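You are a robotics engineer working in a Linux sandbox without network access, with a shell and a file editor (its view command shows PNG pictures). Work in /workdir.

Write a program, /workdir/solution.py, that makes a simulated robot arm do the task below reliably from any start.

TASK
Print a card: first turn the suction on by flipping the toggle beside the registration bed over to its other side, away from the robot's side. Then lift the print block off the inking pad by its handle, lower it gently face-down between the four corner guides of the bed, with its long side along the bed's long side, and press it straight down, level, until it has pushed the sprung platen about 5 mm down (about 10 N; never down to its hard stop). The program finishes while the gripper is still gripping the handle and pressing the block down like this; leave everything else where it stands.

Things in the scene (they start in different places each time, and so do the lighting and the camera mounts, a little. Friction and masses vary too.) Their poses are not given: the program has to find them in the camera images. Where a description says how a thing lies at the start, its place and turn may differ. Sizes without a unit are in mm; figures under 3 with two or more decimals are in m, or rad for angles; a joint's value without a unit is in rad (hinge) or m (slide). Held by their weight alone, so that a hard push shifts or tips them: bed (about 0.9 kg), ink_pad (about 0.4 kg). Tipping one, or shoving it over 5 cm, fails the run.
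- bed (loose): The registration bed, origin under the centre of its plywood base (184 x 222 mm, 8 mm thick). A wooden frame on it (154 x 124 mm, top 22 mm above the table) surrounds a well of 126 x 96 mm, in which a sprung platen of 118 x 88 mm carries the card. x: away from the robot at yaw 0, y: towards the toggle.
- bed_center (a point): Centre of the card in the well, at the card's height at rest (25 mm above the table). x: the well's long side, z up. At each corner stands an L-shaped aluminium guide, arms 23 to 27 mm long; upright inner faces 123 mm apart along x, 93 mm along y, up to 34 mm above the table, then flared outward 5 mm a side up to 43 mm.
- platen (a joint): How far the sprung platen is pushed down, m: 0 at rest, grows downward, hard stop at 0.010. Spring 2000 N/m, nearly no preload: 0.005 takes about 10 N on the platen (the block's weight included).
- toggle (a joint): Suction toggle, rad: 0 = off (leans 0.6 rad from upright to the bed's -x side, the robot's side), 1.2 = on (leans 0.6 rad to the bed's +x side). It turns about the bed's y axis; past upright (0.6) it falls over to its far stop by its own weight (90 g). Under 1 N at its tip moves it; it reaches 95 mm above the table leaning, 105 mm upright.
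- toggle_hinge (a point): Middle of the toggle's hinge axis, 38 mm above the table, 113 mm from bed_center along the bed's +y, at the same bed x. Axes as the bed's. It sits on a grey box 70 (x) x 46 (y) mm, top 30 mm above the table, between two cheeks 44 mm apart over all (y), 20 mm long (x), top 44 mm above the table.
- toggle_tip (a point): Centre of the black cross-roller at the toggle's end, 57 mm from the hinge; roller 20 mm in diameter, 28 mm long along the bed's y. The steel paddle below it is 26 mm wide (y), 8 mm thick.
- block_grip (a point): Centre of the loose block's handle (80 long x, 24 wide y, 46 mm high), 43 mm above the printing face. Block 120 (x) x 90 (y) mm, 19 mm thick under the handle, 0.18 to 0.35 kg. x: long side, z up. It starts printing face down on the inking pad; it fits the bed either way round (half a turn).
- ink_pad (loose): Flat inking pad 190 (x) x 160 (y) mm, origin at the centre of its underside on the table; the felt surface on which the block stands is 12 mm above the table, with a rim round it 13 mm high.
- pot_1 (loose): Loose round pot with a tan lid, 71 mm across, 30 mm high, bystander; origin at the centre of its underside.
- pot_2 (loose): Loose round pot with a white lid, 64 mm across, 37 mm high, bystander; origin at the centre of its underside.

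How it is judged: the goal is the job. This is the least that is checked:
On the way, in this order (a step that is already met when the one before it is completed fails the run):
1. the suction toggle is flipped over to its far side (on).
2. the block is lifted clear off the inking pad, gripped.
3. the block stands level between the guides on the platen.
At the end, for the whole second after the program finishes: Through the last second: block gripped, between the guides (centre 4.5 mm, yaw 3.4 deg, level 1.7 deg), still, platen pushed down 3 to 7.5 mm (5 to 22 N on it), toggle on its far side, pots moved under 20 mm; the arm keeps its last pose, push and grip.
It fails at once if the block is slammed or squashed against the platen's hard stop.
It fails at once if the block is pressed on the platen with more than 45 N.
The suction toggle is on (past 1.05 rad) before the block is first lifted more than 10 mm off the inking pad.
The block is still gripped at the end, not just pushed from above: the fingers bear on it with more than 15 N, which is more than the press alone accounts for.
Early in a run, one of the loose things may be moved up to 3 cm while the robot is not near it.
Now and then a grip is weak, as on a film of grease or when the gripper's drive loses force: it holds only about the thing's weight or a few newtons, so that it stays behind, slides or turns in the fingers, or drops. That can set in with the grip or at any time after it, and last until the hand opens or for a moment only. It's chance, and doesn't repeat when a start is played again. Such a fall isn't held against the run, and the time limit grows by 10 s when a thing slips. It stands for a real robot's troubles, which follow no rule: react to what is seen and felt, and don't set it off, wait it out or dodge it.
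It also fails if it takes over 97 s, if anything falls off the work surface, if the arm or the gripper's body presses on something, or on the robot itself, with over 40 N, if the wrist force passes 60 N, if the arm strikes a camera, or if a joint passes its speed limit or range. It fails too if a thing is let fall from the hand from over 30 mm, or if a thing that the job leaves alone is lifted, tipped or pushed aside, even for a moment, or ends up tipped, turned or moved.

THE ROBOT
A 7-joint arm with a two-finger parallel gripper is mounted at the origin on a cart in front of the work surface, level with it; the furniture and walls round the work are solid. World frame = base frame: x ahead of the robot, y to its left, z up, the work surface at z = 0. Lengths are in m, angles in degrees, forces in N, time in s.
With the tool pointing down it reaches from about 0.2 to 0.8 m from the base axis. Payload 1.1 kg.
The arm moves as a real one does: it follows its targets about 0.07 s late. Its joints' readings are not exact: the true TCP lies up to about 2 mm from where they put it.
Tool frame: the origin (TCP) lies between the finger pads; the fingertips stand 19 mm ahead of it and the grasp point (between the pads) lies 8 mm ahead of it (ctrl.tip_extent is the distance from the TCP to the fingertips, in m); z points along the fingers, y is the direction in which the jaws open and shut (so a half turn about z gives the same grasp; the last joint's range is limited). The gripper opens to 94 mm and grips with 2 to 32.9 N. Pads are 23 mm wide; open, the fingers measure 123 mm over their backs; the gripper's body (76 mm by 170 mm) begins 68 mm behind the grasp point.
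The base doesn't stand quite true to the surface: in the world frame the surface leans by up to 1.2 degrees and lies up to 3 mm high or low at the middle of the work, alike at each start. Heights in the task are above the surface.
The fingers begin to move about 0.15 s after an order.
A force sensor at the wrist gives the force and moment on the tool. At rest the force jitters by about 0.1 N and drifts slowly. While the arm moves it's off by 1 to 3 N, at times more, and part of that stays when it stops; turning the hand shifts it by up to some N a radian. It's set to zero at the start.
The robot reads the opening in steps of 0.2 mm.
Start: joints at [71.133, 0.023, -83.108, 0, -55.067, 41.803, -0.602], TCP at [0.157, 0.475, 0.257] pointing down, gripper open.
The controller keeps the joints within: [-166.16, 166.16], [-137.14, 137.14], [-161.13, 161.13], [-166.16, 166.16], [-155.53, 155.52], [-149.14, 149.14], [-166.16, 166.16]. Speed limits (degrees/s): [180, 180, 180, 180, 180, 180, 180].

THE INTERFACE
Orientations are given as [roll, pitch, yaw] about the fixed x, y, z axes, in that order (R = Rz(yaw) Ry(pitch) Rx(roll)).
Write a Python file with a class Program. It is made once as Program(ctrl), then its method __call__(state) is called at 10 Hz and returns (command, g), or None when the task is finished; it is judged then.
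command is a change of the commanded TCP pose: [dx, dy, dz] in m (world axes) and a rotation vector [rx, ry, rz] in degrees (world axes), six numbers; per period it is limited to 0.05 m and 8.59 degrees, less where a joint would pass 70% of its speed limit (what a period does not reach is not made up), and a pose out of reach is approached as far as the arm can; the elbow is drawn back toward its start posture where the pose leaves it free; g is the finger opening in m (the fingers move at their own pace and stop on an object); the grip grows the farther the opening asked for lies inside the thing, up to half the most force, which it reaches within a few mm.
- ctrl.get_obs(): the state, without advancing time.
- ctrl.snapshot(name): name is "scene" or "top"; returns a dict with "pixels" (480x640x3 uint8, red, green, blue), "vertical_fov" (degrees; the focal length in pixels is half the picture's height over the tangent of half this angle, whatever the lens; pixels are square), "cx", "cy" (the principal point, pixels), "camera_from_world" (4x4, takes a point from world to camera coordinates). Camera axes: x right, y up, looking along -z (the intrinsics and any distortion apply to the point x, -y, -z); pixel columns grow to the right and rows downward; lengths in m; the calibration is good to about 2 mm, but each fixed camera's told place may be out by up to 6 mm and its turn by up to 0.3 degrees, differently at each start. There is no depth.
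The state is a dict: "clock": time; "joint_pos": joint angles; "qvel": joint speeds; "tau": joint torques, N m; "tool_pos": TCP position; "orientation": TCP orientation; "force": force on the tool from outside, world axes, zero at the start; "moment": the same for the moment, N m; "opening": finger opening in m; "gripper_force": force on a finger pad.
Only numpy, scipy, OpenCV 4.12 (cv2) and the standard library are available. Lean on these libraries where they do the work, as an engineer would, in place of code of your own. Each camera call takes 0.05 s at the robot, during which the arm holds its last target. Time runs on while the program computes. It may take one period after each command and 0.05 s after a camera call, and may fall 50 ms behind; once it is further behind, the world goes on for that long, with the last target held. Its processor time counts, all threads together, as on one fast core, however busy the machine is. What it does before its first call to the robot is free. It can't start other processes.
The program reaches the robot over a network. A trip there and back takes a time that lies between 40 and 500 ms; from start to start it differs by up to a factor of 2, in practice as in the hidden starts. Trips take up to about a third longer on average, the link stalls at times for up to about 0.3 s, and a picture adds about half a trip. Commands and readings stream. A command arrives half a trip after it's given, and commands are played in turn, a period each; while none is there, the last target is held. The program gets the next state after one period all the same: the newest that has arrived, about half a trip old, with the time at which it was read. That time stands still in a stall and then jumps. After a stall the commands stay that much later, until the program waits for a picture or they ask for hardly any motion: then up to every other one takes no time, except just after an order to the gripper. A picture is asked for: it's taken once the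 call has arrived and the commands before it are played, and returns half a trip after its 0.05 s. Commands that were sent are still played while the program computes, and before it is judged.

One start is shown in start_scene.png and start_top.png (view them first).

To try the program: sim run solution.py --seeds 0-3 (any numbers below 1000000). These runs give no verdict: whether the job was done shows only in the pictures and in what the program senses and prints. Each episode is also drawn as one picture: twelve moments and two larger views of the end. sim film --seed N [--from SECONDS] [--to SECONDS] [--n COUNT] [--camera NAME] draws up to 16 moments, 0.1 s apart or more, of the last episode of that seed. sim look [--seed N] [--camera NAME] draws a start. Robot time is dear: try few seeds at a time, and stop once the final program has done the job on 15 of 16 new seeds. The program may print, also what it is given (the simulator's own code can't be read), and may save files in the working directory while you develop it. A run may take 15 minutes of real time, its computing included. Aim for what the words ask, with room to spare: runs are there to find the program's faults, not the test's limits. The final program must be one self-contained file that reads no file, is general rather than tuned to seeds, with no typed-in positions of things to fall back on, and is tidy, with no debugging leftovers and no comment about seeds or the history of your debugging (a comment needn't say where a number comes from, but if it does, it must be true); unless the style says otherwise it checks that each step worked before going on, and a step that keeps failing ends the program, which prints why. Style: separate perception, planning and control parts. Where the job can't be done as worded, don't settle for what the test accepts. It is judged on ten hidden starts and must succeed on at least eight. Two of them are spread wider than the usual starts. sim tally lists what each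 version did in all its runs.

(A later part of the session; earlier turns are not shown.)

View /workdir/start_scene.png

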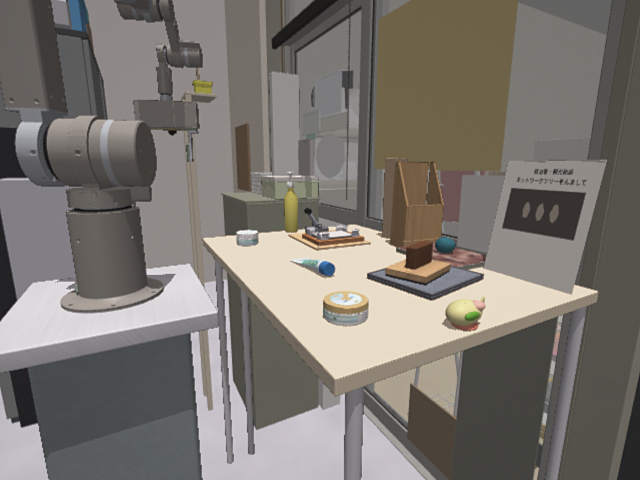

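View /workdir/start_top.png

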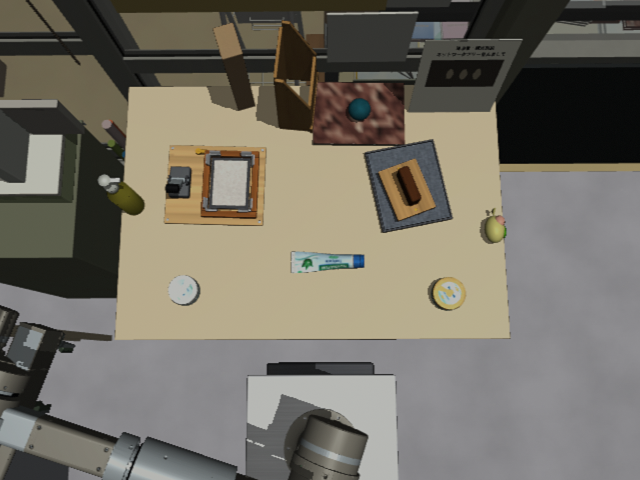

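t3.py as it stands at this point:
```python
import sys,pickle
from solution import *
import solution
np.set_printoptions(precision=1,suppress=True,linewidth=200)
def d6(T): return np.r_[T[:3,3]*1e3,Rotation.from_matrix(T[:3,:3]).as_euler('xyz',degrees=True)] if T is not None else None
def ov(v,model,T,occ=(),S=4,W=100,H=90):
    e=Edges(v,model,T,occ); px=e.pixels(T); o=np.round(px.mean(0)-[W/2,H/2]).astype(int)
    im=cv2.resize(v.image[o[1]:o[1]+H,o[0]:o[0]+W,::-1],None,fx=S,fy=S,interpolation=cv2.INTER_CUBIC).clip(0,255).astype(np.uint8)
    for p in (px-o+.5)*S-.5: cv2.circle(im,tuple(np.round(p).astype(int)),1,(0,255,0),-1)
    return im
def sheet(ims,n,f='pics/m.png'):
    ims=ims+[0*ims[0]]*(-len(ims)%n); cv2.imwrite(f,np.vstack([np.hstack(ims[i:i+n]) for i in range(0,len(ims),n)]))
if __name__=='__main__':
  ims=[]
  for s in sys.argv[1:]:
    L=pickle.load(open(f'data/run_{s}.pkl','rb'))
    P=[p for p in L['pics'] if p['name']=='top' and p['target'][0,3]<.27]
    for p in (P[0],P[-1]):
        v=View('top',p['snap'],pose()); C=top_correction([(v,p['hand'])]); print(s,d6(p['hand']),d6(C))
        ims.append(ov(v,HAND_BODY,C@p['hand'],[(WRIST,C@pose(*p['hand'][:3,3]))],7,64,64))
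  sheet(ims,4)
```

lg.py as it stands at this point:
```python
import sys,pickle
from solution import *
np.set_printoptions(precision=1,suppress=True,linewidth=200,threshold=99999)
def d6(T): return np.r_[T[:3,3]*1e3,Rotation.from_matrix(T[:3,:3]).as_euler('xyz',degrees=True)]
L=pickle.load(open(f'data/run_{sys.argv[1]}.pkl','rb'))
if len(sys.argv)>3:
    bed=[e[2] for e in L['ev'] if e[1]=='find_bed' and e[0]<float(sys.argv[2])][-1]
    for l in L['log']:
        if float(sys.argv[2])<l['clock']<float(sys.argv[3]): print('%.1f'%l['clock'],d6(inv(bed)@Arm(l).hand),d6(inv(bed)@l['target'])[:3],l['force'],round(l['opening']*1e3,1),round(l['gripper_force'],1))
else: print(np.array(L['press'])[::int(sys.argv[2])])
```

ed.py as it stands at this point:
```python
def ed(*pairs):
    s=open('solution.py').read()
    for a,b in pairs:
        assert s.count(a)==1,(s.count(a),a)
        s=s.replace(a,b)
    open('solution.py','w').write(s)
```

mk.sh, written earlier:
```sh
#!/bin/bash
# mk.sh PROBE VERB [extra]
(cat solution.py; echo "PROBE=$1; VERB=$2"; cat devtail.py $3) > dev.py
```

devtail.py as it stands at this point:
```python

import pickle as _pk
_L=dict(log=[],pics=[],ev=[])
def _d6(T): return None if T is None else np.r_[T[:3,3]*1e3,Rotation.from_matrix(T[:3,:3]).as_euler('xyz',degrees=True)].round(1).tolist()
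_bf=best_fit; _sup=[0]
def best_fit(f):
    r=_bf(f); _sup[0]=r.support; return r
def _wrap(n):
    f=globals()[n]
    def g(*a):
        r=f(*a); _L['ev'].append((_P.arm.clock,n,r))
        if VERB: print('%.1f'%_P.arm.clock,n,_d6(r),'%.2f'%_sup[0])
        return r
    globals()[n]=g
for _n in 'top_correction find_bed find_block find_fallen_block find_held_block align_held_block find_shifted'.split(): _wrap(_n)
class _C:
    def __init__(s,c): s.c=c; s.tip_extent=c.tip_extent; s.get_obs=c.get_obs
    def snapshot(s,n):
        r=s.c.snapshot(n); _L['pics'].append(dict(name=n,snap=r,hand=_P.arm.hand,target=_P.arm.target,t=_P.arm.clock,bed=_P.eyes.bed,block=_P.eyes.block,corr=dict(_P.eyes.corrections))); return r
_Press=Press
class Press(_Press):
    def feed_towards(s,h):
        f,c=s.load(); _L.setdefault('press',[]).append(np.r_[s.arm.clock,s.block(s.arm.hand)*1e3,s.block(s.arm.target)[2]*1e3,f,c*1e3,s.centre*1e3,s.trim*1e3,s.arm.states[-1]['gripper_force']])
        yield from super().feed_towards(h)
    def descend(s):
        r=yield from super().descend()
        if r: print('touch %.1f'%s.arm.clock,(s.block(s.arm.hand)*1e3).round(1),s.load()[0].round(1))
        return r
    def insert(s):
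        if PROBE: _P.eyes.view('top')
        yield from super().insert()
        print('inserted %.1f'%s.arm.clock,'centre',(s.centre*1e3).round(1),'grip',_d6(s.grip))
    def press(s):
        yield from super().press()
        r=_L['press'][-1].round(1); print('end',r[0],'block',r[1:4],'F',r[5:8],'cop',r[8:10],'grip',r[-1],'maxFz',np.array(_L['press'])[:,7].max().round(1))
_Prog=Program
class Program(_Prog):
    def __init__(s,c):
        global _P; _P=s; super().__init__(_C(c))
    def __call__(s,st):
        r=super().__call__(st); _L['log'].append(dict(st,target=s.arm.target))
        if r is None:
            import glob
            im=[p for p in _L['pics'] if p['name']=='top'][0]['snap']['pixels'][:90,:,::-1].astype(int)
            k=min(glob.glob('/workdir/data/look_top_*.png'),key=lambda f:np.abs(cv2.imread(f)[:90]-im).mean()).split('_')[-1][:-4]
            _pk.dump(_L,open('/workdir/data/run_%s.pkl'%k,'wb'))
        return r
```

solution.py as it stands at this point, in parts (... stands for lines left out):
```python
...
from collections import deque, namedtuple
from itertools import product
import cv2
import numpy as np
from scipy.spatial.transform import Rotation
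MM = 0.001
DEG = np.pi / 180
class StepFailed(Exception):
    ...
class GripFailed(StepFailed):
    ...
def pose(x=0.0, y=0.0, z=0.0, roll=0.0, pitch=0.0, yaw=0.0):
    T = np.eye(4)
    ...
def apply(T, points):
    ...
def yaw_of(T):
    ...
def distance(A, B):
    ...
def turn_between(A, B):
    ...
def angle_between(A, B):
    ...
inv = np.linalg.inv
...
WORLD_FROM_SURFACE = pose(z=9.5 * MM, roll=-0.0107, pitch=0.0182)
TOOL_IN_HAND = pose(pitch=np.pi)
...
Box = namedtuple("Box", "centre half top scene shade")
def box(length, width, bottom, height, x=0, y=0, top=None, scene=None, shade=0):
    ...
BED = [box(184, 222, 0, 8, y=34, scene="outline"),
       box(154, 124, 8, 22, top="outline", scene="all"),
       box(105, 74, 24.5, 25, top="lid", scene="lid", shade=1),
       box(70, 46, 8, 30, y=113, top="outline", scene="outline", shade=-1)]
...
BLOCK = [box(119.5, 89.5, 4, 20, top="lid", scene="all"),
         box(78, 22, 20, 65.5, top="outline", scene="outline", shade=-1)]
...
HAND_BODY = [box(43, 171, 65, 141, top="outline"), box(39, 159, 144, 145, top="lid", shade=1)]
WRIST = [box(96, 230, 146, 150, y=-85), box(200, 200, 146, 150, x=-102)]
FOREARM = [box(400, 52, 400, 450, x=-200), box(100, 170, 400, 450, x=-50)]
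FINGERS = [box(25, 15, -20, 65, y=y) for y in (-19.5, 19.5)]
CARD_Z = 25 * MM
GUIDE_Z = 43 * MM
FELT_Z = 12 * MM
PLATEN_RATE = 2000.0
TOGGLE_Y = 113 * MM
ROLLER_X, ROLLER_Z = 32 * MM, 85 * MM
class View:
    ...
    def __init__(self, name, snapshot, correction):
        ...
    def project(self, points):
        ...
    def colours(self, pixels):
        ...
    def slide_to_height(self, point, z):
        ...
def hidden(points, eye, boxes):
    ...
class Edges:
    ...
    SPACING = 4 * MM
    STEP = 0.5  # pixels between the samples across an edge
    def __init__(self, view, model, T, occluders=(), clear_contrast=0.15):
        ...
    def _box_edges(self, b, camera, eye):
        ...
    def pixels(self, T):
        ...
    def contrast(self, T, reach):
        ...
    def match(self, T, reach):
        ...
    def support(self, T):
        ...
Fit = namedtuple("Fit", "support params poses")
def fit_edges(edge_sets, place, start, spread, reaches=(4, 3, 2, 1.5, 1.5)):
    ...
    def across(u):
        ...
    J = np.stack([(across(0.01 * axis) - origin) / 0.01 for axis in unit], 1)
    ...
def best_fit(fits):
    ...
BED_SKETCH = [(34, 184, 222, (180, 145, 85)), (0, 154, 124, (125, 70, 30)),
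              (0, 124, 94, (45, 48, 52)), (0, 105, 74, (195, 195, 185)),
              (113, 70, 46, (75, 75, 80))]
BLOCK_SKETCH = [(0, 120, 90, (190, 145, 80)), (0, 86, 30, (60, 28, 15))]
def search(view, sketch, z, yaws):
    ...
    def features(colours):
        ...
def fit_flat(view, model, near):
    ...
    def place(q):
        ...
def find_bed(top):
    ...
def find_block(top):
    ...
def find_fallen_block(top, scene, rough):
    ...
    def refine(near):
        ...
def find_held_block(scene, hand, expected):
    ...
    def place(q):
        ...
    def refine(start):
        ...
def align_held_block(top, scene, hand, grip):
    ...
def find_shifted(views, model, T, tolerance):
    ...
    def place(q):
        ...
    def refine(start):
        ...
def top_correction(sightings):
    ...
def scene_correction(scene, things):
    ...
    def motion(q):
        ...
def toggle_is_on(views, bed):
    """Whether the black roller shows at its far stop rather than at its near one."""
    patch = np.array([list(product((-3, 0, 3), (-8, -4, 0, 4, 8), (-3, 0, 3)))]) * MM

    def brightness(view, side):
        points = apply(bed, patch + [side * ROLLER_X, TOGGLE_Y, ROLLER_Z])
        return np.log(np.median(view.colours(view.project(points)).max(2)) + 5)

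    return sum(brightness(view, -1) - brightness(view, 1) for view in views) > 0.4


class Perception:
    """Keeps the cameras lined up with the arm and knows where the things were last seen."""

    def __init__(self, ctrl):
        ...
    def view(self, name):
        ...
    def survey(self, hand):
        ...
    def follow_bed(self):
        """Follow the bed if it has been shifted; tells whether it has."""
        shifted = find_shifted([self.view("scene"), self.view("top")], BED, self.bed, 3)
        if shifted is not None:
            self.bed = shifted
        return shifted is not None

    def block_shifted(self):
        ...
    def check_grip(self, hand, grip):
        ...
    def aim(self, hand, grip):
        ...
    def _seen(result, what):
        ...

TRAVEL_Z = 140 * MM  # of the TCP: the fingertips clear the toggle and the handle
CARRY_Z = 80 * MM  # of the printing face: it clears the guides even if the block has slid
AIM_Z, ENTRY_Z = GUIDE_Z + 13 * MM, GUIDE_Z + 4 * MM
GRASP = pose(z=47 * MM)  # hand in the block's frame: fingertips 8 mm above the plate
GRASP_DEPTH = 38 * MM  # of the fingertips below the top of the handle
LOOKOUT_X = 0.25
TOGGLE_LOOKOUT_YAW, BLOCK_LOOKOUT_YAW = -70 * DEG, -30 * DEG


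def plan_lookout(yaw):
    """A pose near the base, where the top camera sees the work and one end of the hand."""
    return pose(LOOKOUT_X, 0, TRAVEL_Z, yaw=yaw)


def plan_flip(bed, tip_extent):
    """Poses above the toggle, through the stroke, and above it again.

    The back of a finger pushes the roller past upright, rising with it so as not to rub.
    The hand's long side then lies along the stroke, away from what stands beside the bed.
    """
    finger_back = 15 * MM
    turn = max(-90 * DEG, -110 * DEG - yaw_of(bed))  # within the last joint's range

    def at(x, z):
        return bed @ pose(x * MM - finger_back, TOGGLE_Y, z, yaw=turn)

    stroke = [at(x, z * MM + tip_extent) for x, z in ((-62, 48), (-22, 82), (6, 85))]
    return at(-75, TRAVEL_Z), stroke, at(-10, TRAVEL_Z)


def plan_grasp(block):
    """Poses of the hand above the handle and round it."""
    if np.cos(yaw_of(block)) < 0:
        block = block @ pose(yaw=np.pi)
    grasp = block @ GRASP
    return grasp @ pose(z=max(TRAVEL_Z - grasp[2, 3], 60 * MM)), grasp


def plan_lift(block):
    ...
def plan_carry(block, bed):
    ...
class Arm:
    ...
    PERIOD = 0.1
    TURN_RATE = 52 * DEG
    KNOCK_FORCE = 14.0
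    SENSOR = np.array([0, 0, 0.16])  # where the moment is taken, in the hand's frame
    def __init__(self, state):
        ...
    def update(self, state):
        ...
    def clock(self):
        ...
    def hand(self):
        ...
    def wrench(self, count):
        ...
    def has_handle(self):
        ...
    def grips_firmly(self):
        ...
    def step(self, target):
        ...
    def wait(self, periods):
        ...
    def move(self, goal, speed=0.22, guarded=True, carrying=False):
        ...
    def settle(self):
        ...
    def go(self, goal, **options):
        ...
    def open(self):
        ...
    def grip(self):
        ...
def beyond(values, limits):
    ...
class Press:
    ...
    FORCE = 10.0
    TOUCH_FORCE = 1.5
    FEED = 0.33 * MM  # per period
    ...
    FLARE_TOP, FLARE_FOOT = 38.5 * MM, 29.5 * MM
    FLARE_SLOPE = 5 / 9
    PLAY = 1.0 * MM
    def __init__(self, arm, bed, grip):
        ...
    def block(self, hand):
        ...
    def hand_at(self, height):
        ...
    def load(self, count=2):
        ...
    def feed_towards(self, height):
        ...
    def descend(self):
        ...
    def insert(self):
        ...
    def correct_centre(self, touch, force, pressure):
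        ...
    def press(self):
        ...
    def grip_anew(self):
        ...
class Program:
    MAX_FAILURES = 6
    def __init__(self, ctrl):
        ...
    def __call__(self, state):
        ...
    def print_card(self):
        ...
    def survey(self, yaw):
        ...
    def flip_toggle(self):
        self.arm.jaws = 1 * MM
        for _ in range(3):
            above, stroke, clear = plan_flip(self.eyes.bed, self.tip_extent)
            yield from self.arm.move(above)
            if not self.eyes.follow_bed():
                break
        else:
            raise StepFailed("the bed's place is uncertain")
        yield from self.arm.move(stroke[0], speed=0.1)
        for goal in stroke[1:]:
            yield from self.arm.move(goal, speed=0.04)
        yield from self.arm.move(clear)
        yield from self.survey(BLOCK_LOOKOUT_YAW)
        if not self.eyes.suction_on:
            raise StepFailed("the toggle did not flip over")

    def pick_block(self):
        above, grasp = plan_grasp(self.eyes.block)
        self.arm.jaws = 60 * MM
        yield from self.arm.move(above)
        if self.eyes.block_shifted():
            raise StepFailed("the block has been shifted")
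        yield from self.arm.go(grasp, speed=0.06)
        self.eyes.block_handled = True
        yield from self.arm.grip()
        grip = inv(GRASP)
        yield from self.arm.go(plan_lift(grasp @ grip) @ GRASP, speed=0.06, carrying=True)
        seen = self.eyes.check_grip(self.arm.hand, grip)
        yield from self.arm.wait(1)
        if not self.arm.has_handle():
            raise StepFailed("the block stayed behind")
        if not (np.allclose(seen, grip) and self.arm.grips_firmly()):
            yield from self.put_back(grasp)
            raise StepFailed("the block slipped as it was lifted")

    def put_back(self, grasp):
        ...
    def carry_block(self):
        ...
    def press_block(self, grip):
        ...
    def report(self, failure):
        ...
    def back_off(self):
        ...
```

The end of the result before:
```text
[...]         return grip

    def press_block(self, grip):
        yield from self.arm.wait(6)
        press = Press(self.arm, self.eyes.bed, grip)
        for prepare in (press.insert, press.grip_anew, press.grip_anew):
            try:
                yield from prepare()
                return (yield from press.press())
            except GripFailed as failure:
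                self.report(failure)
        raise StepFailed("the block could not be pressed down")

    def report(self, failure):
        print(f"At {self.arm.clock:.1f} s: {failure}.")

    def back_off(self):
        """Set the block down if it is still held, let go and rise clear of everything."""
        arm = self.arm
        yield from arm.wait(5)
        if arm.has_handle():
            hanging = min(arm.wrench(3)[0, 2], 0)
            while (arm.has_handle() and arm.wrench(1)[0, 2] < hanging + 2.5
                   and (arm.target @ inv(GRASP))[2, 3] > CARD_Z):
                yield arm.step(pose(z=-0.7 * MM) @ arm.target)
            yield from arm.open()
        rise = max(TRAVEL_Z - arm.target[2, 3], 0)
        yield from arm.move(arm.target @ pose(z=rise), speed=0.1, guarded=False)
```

```bash
cd /workdir; python3 - <<'E'
d=open('devtail.py').read()
d=d.replace("        yield from super().press()\n","        out=yield from super().press()\n").replace("_Prog=Program","        return out\n_Prog=Program")
open('devtail.py','w').write(d)
E
f(){ echo "FAULTS=$2; LAG=$3; AIM=$4" > cfg.py; cat cfg.py fault.py > x.py; ./mk.sh 0 1 x.py; cp dev.py fault_$1.py; sim run fault_$1.py --seeds $1 | grep -v  -e 'find_shifted None' -e find_bed -e top_c; }
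f 14 "[(lambda x,y,z: abs(y)>150 and z>79.9,.0243,2)]" 0 "(0,0)"
python3 - <<'E'
from t3 import *
import glob
patch = np.array([list(product((-3, 0, 3), (-8, -4, 0, 4, 8), (-3, 0, 3)))]) * MM
for f in sorted(glob.glob('data/run_*')):
    L=pickle.load(open(f,'rb')); P=[p for p in L['pics'] if p['target'][0,3]<.27]; beds=[e[2] for e in L['ev'] if e[1]=='find_bed']; C=L['pics'][-1]['corr']; o=[]
    for i,bed in enumerate(beds):
        b=lambda v,s:np.log(np.median(v.colours(v.project(apply(bed,patch+[s*ROLLER_X,TOGGLE_Y,ROLLER_Z]))).max(2))+5)
        o.append(np.array([b(v,-1)-b(v,1) for v in [View(p['name'],p['snap'],C[p['name']]) for p in P[2*i:2*i+2]]]))
    print(f,*o,'bed yaw',np.array([d6(b)[5] for b in beds]),'j7 max',max(abs(l['joint_pos'][6]) for l in L['log']).round())
E
```

```text
seed 14: ran (72.45 s, 3.69 s of it while the program computed)
  peaks (forces smoothed over 0.04 s; joint_speed as a share of its limit): {'wrist_N': 7.74, 'joint_speed': 0.28}
  printed:
    3.2 find_block [591.7, 206.7, 12.0, 0.0, 0.0, 11.6] 0.87
    6.5 find_shifted [571.8, -226.2, 0.0, 0.0, 0.0, 12.8] 0.46
    15.4 find_block [592.1, 206.1, 12.0, 0.0, 0.0, 11.7] 0.87
    FAULT 0 23.5667 [112. 418.  80.]
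    24.2 find_held_block [-11.9, -0.0, -80.9, -0.0, 14.0, -0.0] 0.29
    At 24.9 s: the block stayed behind.
    28.3 find_block [586.9, 206.4, 12.0, 0.0, 0.0, 10.6] 0.87
    28.3 find_fallen_block [587.1, 206.3, 11.5, -0.3, -0.0, 10.6] 0.76
    At 36.5 s: the block slipped out of the fingers.
    40.0 find_block [586.5, 205.4, 12.0, 0.0, 0.0, 10.5] 0.87
    40.0 find_fallen_block [586.8, 205.4, 11.5, -0.2, -0.1, 10.6] 0.76
    48.8 find_held_block [0.0, 0.0, -47.0, 0.0, 0.0, 0.0] 0.49
    55.7 find_held_block [0.0, 0.0, -47.0, 0.0, 0.0, 0.0] 0.57
    57.6 find_held_block [0.0, 0.0, -47.0, 0.0, 0.0, 0.0] 0.52
    57.6 align_held_block [1.5, 1.1, -47.0, 0.0, 0.0, 0.0] 0.52
    inserted 67.3 centre [0. 0.] grip [1.5, 1.1, -47.0, 0.0, 0.0, 0.0]
    end 70.1 block [-0.  -0.1 20.3] F [-3.2  1.8  9.9] cop [  1.9 -26.7] grip 16.5 maxFz 9.9
    Done: suction on, block pressed 4.7 mm down at 9.9 N.
seed 14 drawn, picture: /workdir/pics/film_35_14.png
1 run
data/run_0.pkl [-0.5 -2.1] [0.5 1.6] [0.5 1.6] bed yaw [-16.9 -17.  -16.9] j7 max 110.0
data/run_1.pkl [-1.1 -2.2] [-1.7 -2.1] [1.6 1.7] bed yaw [15.3 15.4 15.5] j7 max 127.0
data/run_10.pkl [-0.5 -1.4] [0.6 0.9] bed yaw [-12.  -12.3] j7 max 129.0
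data/run_11.pkl [-1.1 -2.2] [-1.1 -2.2] [1.5 0.9] bed yaw [-16.2 -16.3 -16.4] j7 max 110.0
data/run_13.pkl [-0.4 -1.2] [1.9 0.9] bed yaw [-8.3 -8.5] j7 max 110.0
data/run_14.pkl [-0.6 -1.8] [0.7 1.3] [0.7 1.3] [0.7 1.3] bed yaw [12.5 12.4 12.4 12.4] j7 max 70.0
data/run_2.pkl [-1.2 -2.3] [1.9 1.6] [0.7 1.7] bed yaw [2.1 2.  2.2] j7 max 110.0
data/run_20.pkl [-1.5 -2. ] [1.1 1.4] bed yaw [0.7 0.7] j7 max 112.0
data/run_25.pkl [-1.2 -1.3] [1.2 0.5] bed yaw [-4.6 -4.5] j7 max 110.0
data/run_4.pkl [-0.5 -2. ] [0.5 1.6] bed yaw [-14.7 -14.7] j7 max 110.0
data/run_5.pkl [-1.2 -1.7] [2.  1.6] bed yaw [ -7.6 -10.1] j7 max 110.0
data/run_6.pkl [-0.7 -1.3] [0.6 1. ] bed yaw [4.5 4.7] j7 max 113.0
data/run_7.pkl [-0.5 -1.9] [1.5 1.5] [1.5 1.5] bed yaw [-9.4 -9.5 -9.4] j7 max 94.0
data/run_8.pkl [-0.6 -1.7] [0.6 1.7] bed yaw [9.8 9.6] j7 max 110.0
data/run_9.pkl [-1.1 -1.9] [2.  1.7] [2.  1.7] bed yaw [9.2 9.2 9.2] j7 max 72.0
data/run_94.pkl [-1.3 -2.1] [1.7 0.7] bed yaw [-15.8 -16. ] j7 max 110.0
```

```bash
cd /workdir; sed -i 's/for view in views) > 0.4/for view in views) > 0/' solution.py
python3 - <<'E'
from t3 import *
L=pickle.load(open('data/run_5.pkl','rb'))
for e in L['ev'][:8]: print(round(e[0],1),e[1],d6(e[2]))
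print('max F in flip',max(np.linalg.norm(l['force']) for l in L['log'] if 7<l['clock']<12))
st=dict(L['log'][230]); st['opening']=.024
class C: tip_extent=.019; get_obs=lambda s:st
P=Program(C()); P.arm.jaws=0; P.eyes.check_grip=lambda h,g:g@pose(z=-.01)
g=pose(z=-.068)@P.arm.hand
for c,j in P.put_back(g):
    st=dict(st,clock=st['clock']+.1,tool_pos=st['tool_pos']+c[:3],opening=max(j,.024)); P.arm.update(st)
print(d6(inv(g)@P.arm.hand),st['opening'])
E
sim run solution.py --seeds 1000-1007
```

```text
2.8 top_correction [-1.   0.9  0.   0.   0.   0. ]
2.8 find_bed [ 512.5 -245.7    0.     0.     0.    -7.6]
2.8 find_block [514.2 183.4  12.    0.    0.  -13.4]
5.8 find_shifted None
13.4 top_correction [-1.4  0.6  0.   0.   0.   0. ]
13.4 find_bed [ 490.  -234.     0.     0.     0.   -10.1]
13.4 find_block [514.7 183.8  12.    0.    0.  -13.4]
16.5 find_shifted None
max F in flip 5.320427741421817
[ 0. -0. 14. -0.  0.  0.] 0.06
seed 1000: ran (43.04 s, 1.51 s of it while the program computed)
  peaks (forces smoothed over 0.04 s; joint_speed as a share of its limit): {'wrist_N': 8.25, 'joint_speed': 0.33}
  printed:
    Done: suction on, block pressed 4.0 mm down at 9.5 N.
seed 1001: ran (41.93 s, 1.59 s of it while the program computed)
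  peaks (forces smoothed over 0.04 s; joint_speed as a share of its limit): {'wrist_N': 7.69, 'joint_speed': 0.34}
  printed:
    Done: suction on, block pressed 4.1 mm down at 10.1 N.
seed 1002: ran (54.72 s, 2.7 s of it while the program computed)
  peaks (forces smoothed over 0.04 s; joint_speed as a share of its limit): {'wrist_N': 7.17, 'joint_speed': 0.41}
  printed:
    At 12.7 s: the toggle did not flip over.
    Done: suction on, block pressed 4.1 mm down at 9.5 N.
seed 1003: ran (42.16 s, 1.52 s of it while the program computed)
  peaks (forces smoothed over 0.04 s; joint_speed as a share of its limit): {'wrist_N': 7.53, 'joint_speed': 0.35}
  printed:
    Done: suction on, block pressed 4.0 mm down at 9.7 N.
seed 1004: ran (40.33 s, 1.5 s of it while the program computed)
  peaks (forces smoothed over 0.04 s; joint_speed as a share of its limit): {'wrist_N': 7.52, 'joint_speed': 0.41}
  printed:
    Done: suction on, block pressed 4.0 mm down at 9.6 N.
seed 1005: ran (44.33 s, 1.51 s of it while the program computed)
  peaks (forces smoothed over 0.04 s; joint_speed as a share of its limit): {'wrist_N': 7.92, 'joint_speed': 0.34}
  printed:
    Done: suction on, block pressed 3.9 mm down at 9.1 N.
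seed 1006: ran (45.81 s, 1.53 s of it while the program computed)
  peaks (forces smoothed over 0.04 s; joint_speed as a share of its limit): {'wrist_N': 8.07, 'joint_speed': 0.27}
  printed:
    Done: suction on, block pressed 4.2 mm down at 9.7 N.
seed 1007: ran (45.28 s, 1.57 s of it while the program computed)
  peaks (forces smoothed over 0.04 s; joint_speed as a share of its limit): {'wrist_N': 7.4, 'joint_speed': 0.3}
  printed:
    Done: suction on, block pressed 4.0 mm down at 9.6 N.
seed 1000 drawn, picture: /workdir/pics/film_43_1000.png
seed 1001 drawn, picture: /workdir/pics/film_43_1001.png
seed 1002 drawn, picture: /workdir/pics/film_43_1002.png
seed 1003 drawn, picture: /workdir/pics/film_43_1003.png
seed 1004 drawn, picture: /workdir/pics/film_43_1004.png
seed 1005 drawn, picture: /workdir/pics/film_43_1005.png
seed 1006 drawn, picture: /workdir/pics/film_43_1006.png
seed 1007 drawn, picture: /workdir/pics/film_43_1007.png
8 run
```

```bash
cd /workdir; python3 - <<'E'
from t3 import *
L=pickle.load(open('data/run_5.pkl','rb')); beds=[e[2] for e in L['ev'] if e[1]=='find_bed']
ims=[]
for p in L['pics'][:6]:
    v=View(p['name'],p['snap'],L['pics'][2]['corr'][p['name']]); print(p['t'],p['name'],[round(Edges(v,BED,b).support(b),2) for b in beds]); ims.append(ov(v,BED,beds[0],(),3,140,120))
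sheet(ims[::2]+ims[1::2],3)
E
python3 lg.py 5 6.5 11 | awk 'NR%2'; p=$(sim film --seed 1002 --from 4 --to 11.5 --n 16 --camera top | grep -o '/workdir.*png'); cp $p pics/m1.png
```

View /workdir/pics/m.png

View /workdir/pics/m1.png

```text
2.775 scene [0.71, 0.16]
2.775 top [0.81, 0.14]
5.8083 scene [0.68, 0.16]
5.8083 top [0.07, 0.13]
13.3583 scene [0.09, 0.68]
13.3583 top [0.07, 0.75]
6.9 [-89.8 112.9 140.4   0.   -0.1  90. ] [-88.4 113.  130.8] [ 0.2 -0.5 -0.1] 1.0 0.0
7.1 [-89.8 112.9 140.4   0.   -0.1  90. ] [-84.6 113.  109.6] [ 0.3 -0.5 -0.2] 1.0 0.0
7.3 [-85.1 112.3 139.3  -0.7   0.   89.9] [-80.4 113.   85.9] [ 0.3 -1.3  1.3] 1.0 0.0
7.5 [-83.  112.4 115.8  -0.3  -0.   89.9] [-77.4 113.   69.5] [ 0.7 -1.4  0.3] 1.0 0.0
7.7 [-81.8 112.7  89.3   0.2  -0.1  89.9] [-76.4 113.   67.5] [-3.5  0.4  3.2] 1.0 1.7
7.9 [-78.6 112.6  71.4   0.2  -0.1  89.9] [-72.3 113.   71. ] [-3.1  0.1  3.2] 1.0 1.8
8.1 [-77.5 112.6  67.4   0.1  -0.1  89.9] [-65.3 113.   76.9] [-3.2  1.2  4. ] 1.0 1.9
8.3 [-75.6 112.9  67.8   0.2  -0.1  89.9] [-57. 113.  84.] [-1.2  0.1  1. ] 1.0 0.8
8.5 [-66.3 113.3  75.7  -0.1  -0.1  90. ] [-48.7 113.   91.1] [ 0.4  0.4 -0.7] 1.0 0.1
8.7 [-57.8 113.4  83.5  -0.1  -0.1  90. ] [-41.7 113.   97. ] [ 0.3 -0.  -0.1] 1.0 0.1
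8.9 [-49.6 113.3  90.9  -0.   -0.1  90. ] [-37.6 113.  100.5] [ 0.  -0.3  0. ] 1.0 0.0
9.1 [-42.3 113.3  97.1  -0.   -0.1  90. ] [-35.8 113.  101.1] [-0.1 -0.2  0.2] 1.0 0.0
9.3 [-37.7 113.3 101.   -0.   -0.1  90. ] [-28.1 113.  101.9] [ 0.3 -0.2  0.3] 1.0 0.0
9.5 [-36.3 113.3 102.    0.   -0.1  90. ] [-17.9 113.  103.1] [-0.   0.   0.2] 1.0 0.0
9.7 [-29.8 113.2 102.7  -0.   -0.1  90. ] [-10.2 113.  103.9] [ 0.7 -0.4  0.7] 1.0 0.0
9.9 [-19.1 113.2 103.6   0.   -0.1  90. ] [-10.2 113.  106.7] [ 0.3 -0.2  0.5] 1.0 0.0
10.1 [-12.  113.3 104.2   0.2  -0.1  90. ] [-17. 113. 122.] [-2.8 -0.9  1.7] 1.0 1.5
10.3 [-10.3 113.3 104.5   0.2  -0.1  90. ] [-23.8 113.  137.3] [-0.4 -0.5 -0.8] 1.0 0.3
10.4 [-14.3 113.6 116.3   0.1  -0.1  90. ] [-26.6 113.6 140. ] [-0.8  0.8 -0.1] 1.0 0.0
10.7 [-22.2 114.1 136.1  -0.1  -0.1  90.1] [-38.6 117.9 140. ] [-0.2  0.1 -0.2] 1.0 0.0
10.9 [-24.4 114.3 142.8  -0.2  -0.   89.7] [-60.2 125.6 140. ] [ 0.2  0.1 -0.2] 1.0 0.0
```

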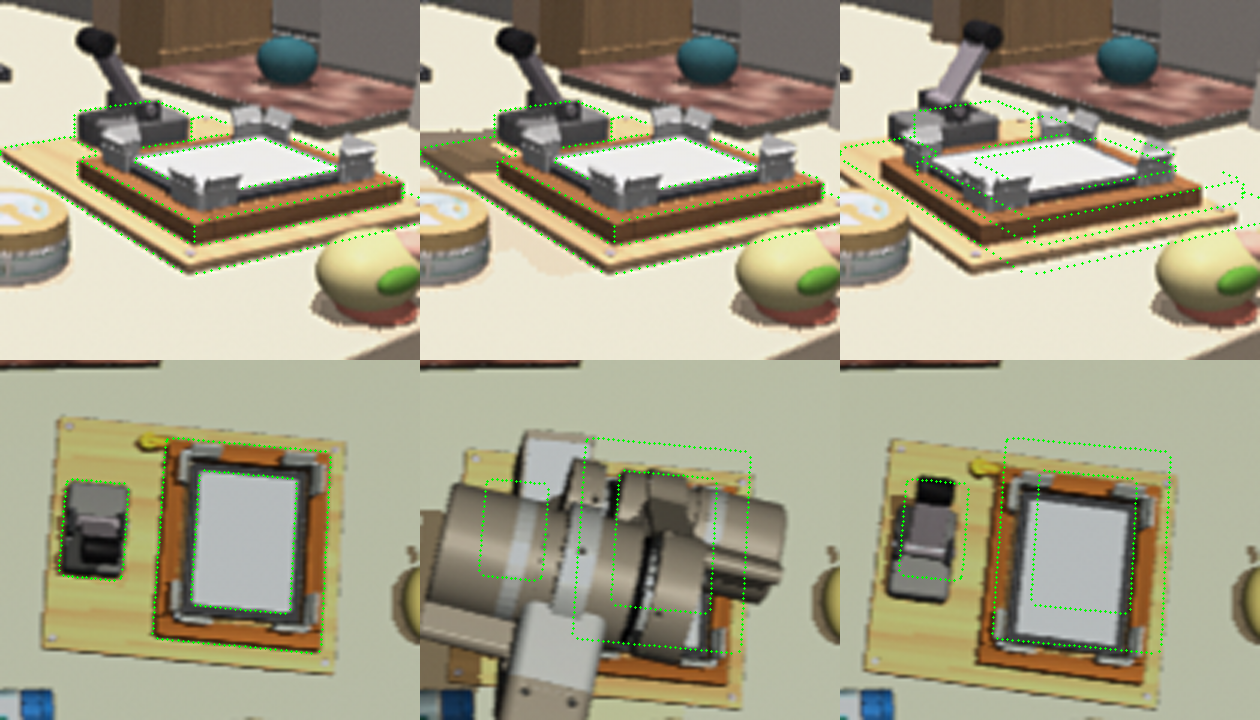

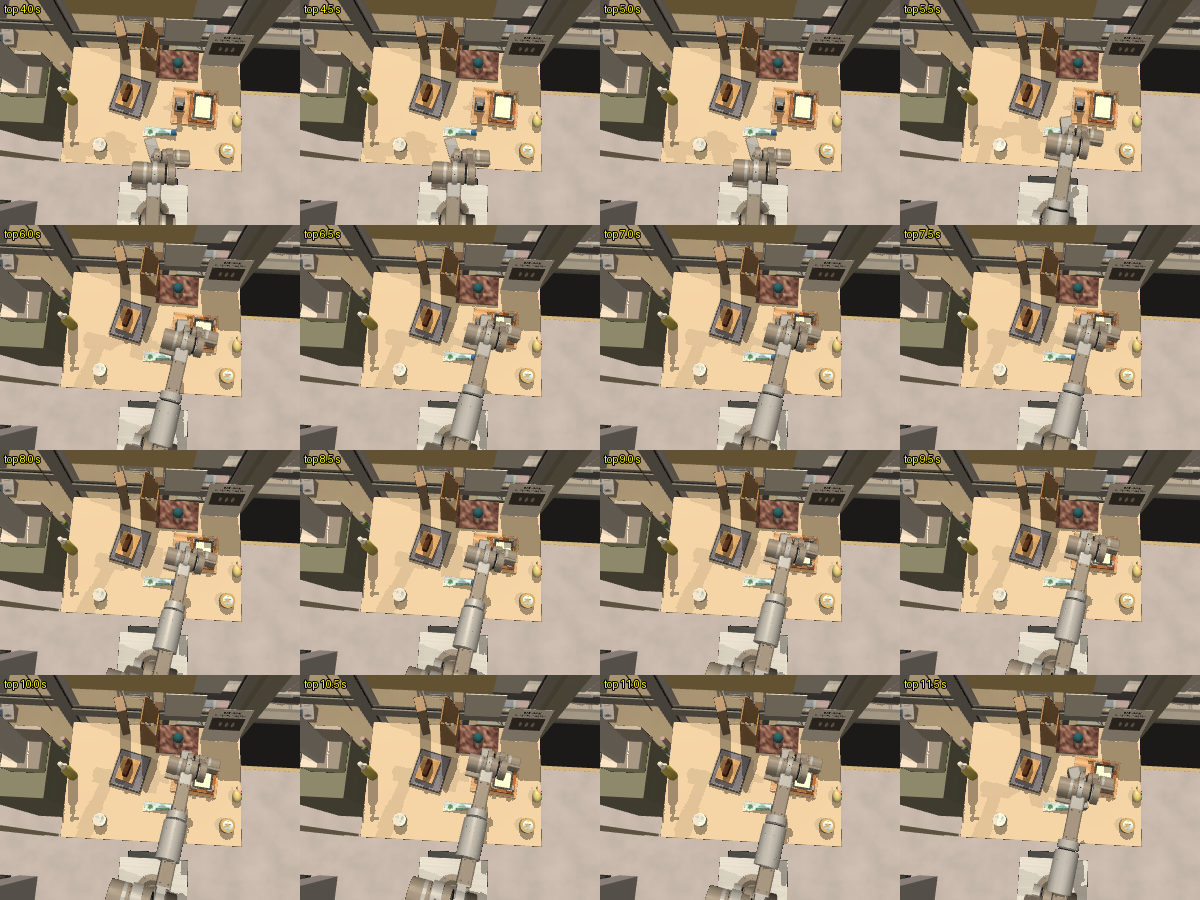

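```bash
cd /workdir; python3 - <<'E'
from ed import ed
s=open('solution.py').read()
def span(a,b): return s[s.index(a):s.index(b)]
ed((span('        for _ in range(3):\n            above, stroke','        yield from self.survey(BLOCK_LOOKOUT_YAW)'),'''        flip = plan_flip(self.eyes.bed, self.tip_extent)
        yield from self.arm.move(flip.above)
        for _ in range(3):
            yield from self.arm.move(flip.ready, speed=0.08)
            if not self.eyes.follow_bed():
                break
            flip = plan_flip(self.eyes.bed, self.tip_extent)
        else:
            raise StepFailed("the bed's place is uncertain")
        for goal in flip.stroke:
            yield from self.arm.move(goal, speed=0.04)
        yield from self.arm.move(flip.clear)
'''),
(span('    stroke = [at(x, z','def plan_grasp'),'''    ready, *stroke = [at(x, z * MM + tip_extent)
                      for x, z in ((-85, 55), (-56, 53), (-22, 82), (6, 85))]
    return Flip(at(-85, TRAVEL_Z), ready, stroke, at(-10, TRAVEL_Z))


'''),
('''    """Poses above the toggle, through the stroke, and above it again.

''','''    """Poses of the hand for flipping the toggle.

    The fingers come down far enough from the roller to miss it even if the bed has shifted.
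'''),
('= -70 * DEG, -30 * DEG\n','= -70 * DEG, -30 * DEG\n\nFlip = namedtuple("Flip", "above ready stroke clear")\n'),
('find_shifted([self.view("scene"), self.view("top")]','find_shifted([self.view("top"), self.view("scene")]'),
('''        self.arm.jaws = 60 * MM
        yield from self.arm.move(above)''','''        # A fallen block may lie against something, so then the fingers keep within its outline.
        self.arm.jaws = (60 if self.eyes.block_handled else 92) * MM
        yield from self.arm.move(above)'''))
E
awk 'length>100' solution.py; sim run solution.py --seeds 5,1002,2000-2005 | grep -v drawn
```

```text
seed 5: ran (43.98 s, 1.62 s of it while the program computed)
  peaks (forces smoothed over 0.04 s; joint_speed as a share of its limit): {'wrist_N': 7.55, 'joint_speed': 0.3}
  printed:
    Done: suction on, block pressed 3.9 mm down at 9.6 N.
seed 1002: ran (44.16 s, 1.51 s of it while the program computed)
  peaks (forces smoothed over 0.04 s; joint_speed as a share of its limit): {'wrist_N': 7.56, 'joint_speed': 0.27}
  printed:
    Done: suction on, block pressed 4.2 mm down at 9.6 N.
seed 2000: ran (44.08 s, 1.48 s of it while the program computed)
  peaks (forces smoothed over 0.04 s; joint_speed as a share of its limit): {'wrist_N': 7.74, 'joint_speed': 0.27}
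  printed:
    Done: suction on, block pressed 3.6 mm down at 9.1 N.
seed 2001: ran (43.22 s, 1.57 s of it while the program computed)
  peaks (forces smoothed over 0.04 s; joint_speed as a share of its limit): {'wrist_N': 7.56, 'joint_speed': 0.27}
  printed:
    Done: suction on, block pressed 3.9 mm down at 9.9 N.
seed 2002: ran (42.2 s, 1.52 s of it while the program computed)
  peaks (forces smoothed over 0.04 s; joint_speed as a share of its limit): {'wrist_N': 7.73, 'joint_speed': 0.29}
  printed:
    Done: suction on, block pressed 4.2 mm down at 9.7 N.
seed 2003: ran (53.92 s, 1.48 s of it while the program computed)
  peaks (forces smoothed over 0.04 s; joint_speed as a share of its limit): {'wrist_N': 7.17, 'joint_speed': 0.27}
  printed:
    Done: suction on, block pressed 4.1 mm down at 9.4 N.
seed 2004: ran (47.21 s, 1.51 s of it while the program computed)
  peaks (forces smoothed over 0.04 s; joint_speed as a share of its limit): {'wrist_N': 7.29, 'joint_speed': 0.27}
  printed:
    Done: suction on, block pressed 4.0 mm down at 9.0 N.
seed 2005: ran (41.21 s, 1.51 s of it while the program computed)
  peaks (forces smoothed over 0.04 s; joint_speed as a share of its limit): {'wrist_N': 7.91, 'joint_speed': 0.31}
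  printed:
    Done: suction on, block pressed 3.9 mm down at 9.5 N.
8 run
```

```bash
cd /workdir; sim run solution.py --seeds 2006-2015 | grep -v -e drawn -e printed:; python3 - <<'E'
import cv2,glob,numpy as np
ims=[cv2.imread(sorted(glob.glob(f'pics/film_*_{s}.png'))[-1])[860:1050,850:1170] for s in range(2000,2016)]
cv2.imwrite('pics/m.png',cv2.resize(np.vstack([np.hstack(ims[i:i+4]) for i in range(0,16,4)]),None,fx=1.5,fy=1.5,interpolation=cv2.INTER_CUBIC))
E
sim tally | tail -30
```

View /workdir/pics/m.png

```text
seed 2006: ran (43.09 s, 1.47 s of it while the program computed)
  peaks (forces smoothed over 0.04 s; joint_speed as a share of its limit): {'wrist_N': 8.1, 'joint_speed': 0.43}
    Done: suction on, block pressed 4.2 mm down at 9.7 N.
seed 2007: ran (47.35 s, 1.5 s of it while the program computed)
  peaks (forces smoothed over 0.04 s; joint_speed as a share of its limit): {'wrist_N': 7.18, 'joint_speed': 0.27}
    Done: suction on, block pressed 4.1 mm down at 10.1 N.
seed 2008: ran (44.51 s, 1.6 s of it while the program computed)
  peaks (forces smoothed over 0.04 s; joint_speed as a share of its limit): {'wrist_N': 8.37, 'joint_speed': 0.35}
    Done: suction on, block pressed 3.9 mm down at 9.6 N.
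seed 2009: ran (50.53 s, 1.63 s of it while the program computed)
  peaks (forces smoothed over 0.04 s; joint_speed as a share of its limit): {'wrist_N': 7.92, 'joint_speed': 0.37}
    Done: suction on, block pressed 3.9 mm down at 9.4 N.
seed 2010: ran (42.66 s, 1.47 s of it while the program computed)
  peaks (forces smoothed over 0.04 s; joint_speed as a share of its limit): {'wrist_N': 7.88, 'joint_speed': 0.43}
    Done: suction on, block pressed 4.2 mm down at 9.8 N.
seed 2011: ran (51.86 s, 1.41 s of it while the program computed)
  peaks (forces smoothed over 0.04 s; joint_speed as a share of its limit): {'wrist_N': 8.41, 'joint_speed': 0.3}
    At 44.3 s: the grip gave way while pressing.
    Done: suction on, block pressed 3.1 mm down at 8.3 N.
seed 2012: ran (41.23 s, 1.57 s of it while the program computed)
  peaks (forces smoothed over 0.04 s; joint_speed as a share of its limit): {'wrist_N': 8.01, 'joint_speed': 0.42}
    Done: suction on, block pressed 4.1 mm down at 9.5 N.
seed 2013: ran (43.78 s, 1.5 s of it while the program computed)
  peaks (forces smoothed over 0.04 s; joint_speed as a share of its limit): {'wrist_N': 7.94, 'joint_speed': 0.27}
    Done: suction on, block pressed 6.8 mm down at 9.4 N.
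seed 2014: ran (46.64 s, 1.54 s of it while the program computed)
  peaks (forces smoothed over 0.04 s; joint_speed as a share of its limit): {'wrist_N': 6.89, 'joint_speed': 0.38}
    Done: suction on, block pressed 4.1 mm down at 9.3 N.
seed 2015: ran (53.23 s, 1.52 s of it while the program computed)
  peaks (forces smoothed over 0.04 s; joint_speed as a share of its limit): {'wrist_N': 7.86, 'joint_speed': 0.27}
    Done: suction on, block pressed 4.2 mm down at 9.7 N.
10 run
versions 1-6: 20 runs
version 7, dev.py: 6 runs, on seeds 2,5,13,20,25,94; peak wrist force 8 N, highest fall 0 mm, largest shift of a thing to be left alone 3 mm
version 8, fault_0.py: 1 runs, on seeds 0; peak wrist force 8 N, highest fall 27 mm, largest shift of a thing to be left alone 1 mm
version 9, fault_2.py: 1 runs, on seeds 2; peak wrist force 8 N, highest fall 20 mm, largest shift of a thing to be left alone 1 mm
version 10, fault_7.py: 1 runs, on seeds 7; peak wrist force 9 N, highest fall 11 mm, largest shift of a thing to be left alone 1 mm
version 11, fault_10.py: 1 runs, on seeds 10; peak wrist force 9 N, highest fall 2 mm, largest shift of a thing to be left alone 4 mm
version 12, fault_10.py: 1 runs, on seeds 10; peak wrist force 8 N, highest fall 0 mm, largest shift of a thing to be left alone 5 mm
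version 13, fault_7.py: 1 runs, on seeds 7; peak wrist force 7 N, highest fall 6 mm, largest shift of a thing to be left alone 2 mm
version 14, fault_9.py: 1 runs, on seeds 9; peak wrist force 8 N, highest fall 0 mm, largest shift of a thing to be left alone 4 mm
version 15, fault_12.py: 1 runs, on seeds 12; peak wrist force 7 N, highest fall 43 mm, largest shift of a thing to be left alone 4 mm
version 16, fault_14.py: 1 runs, on seeds 14; peak wrist force 8 N, highest fall 24 mm, largest shift of a thing to be left alone 5 mm
version 17, solution.py: 8 runs, on seeds 1000-1007; peak wrist force 8 N, highest fall 0 mm, largest shift of a thing to be left alone 2 mm
version 18, solution.py as it stands: 18 runs, on seeds 5,1002,2000-2015; peak wrist force 8 N, highest fall 0 mm, largest shift of a thing to be left alone 3 mm
```

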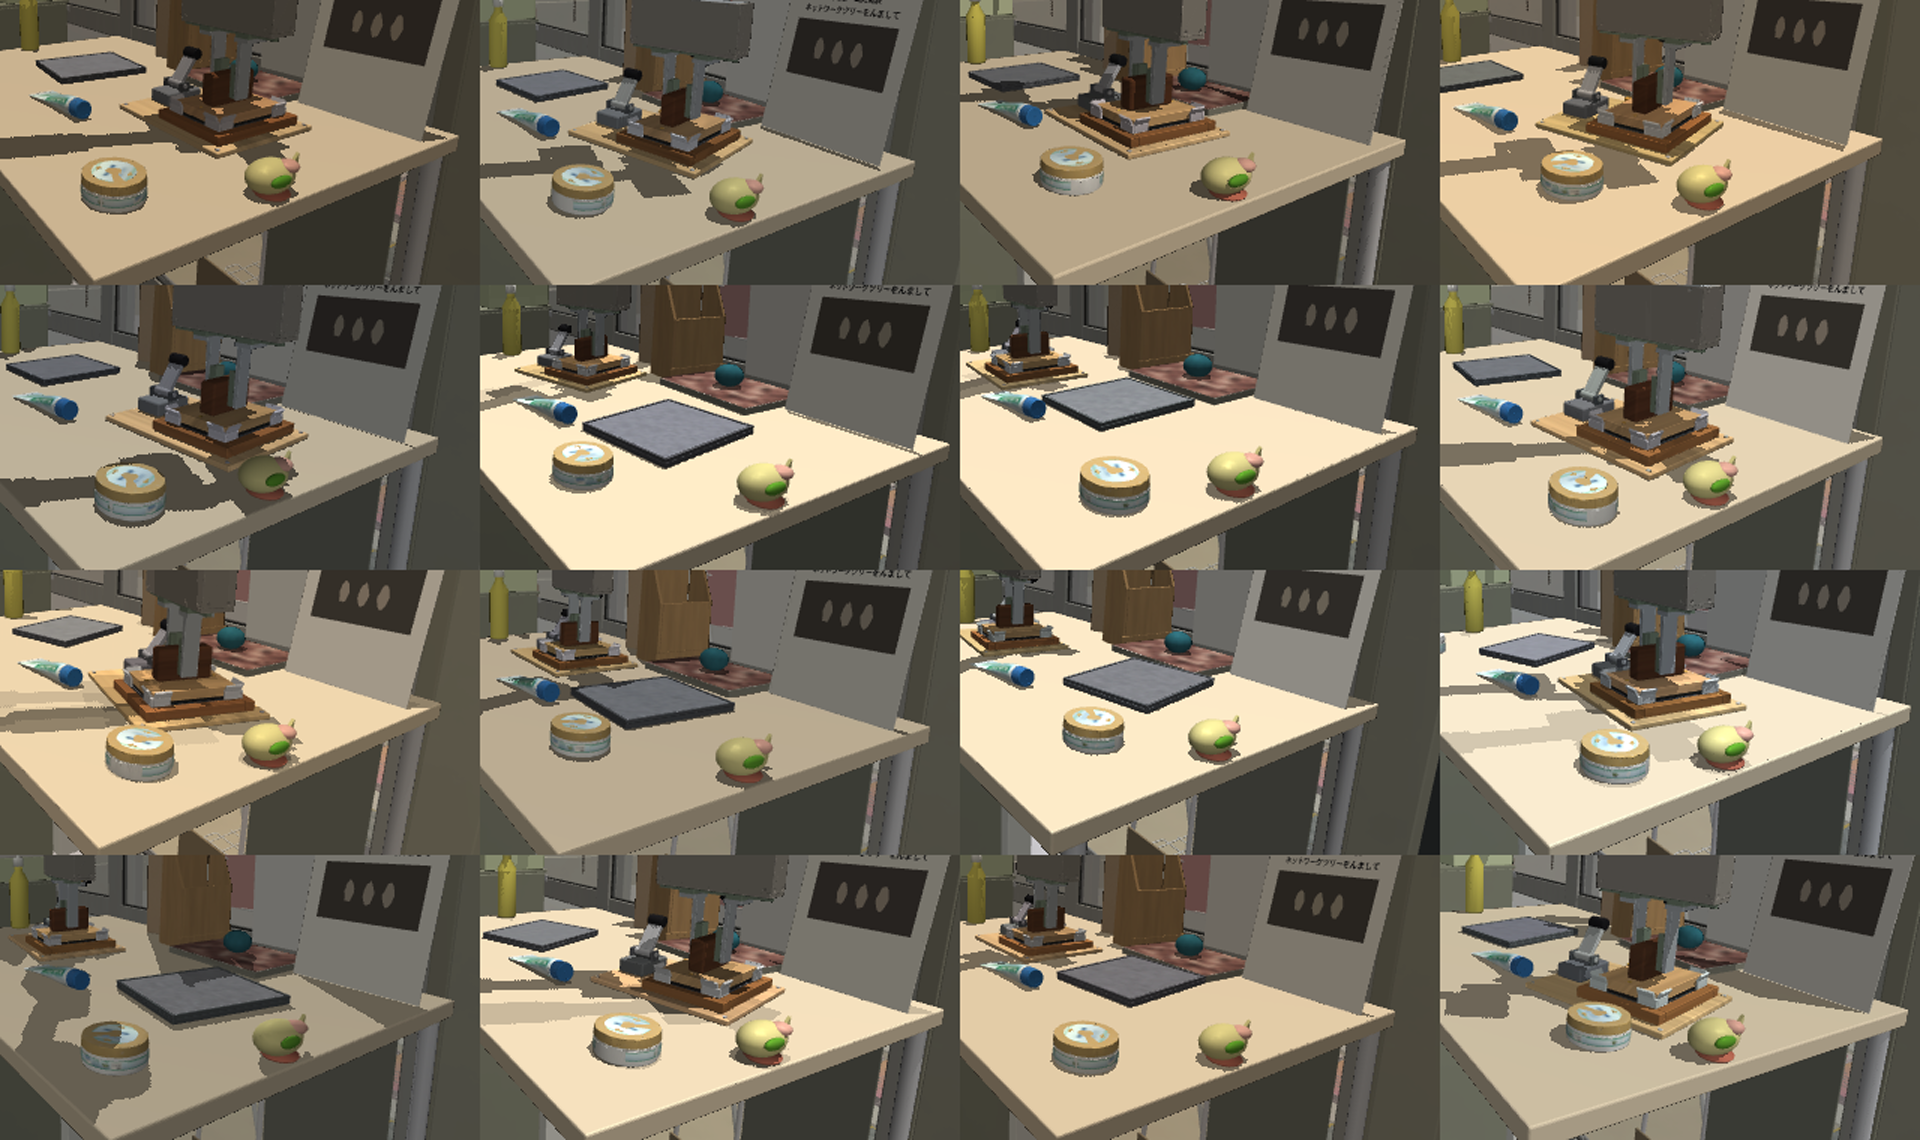

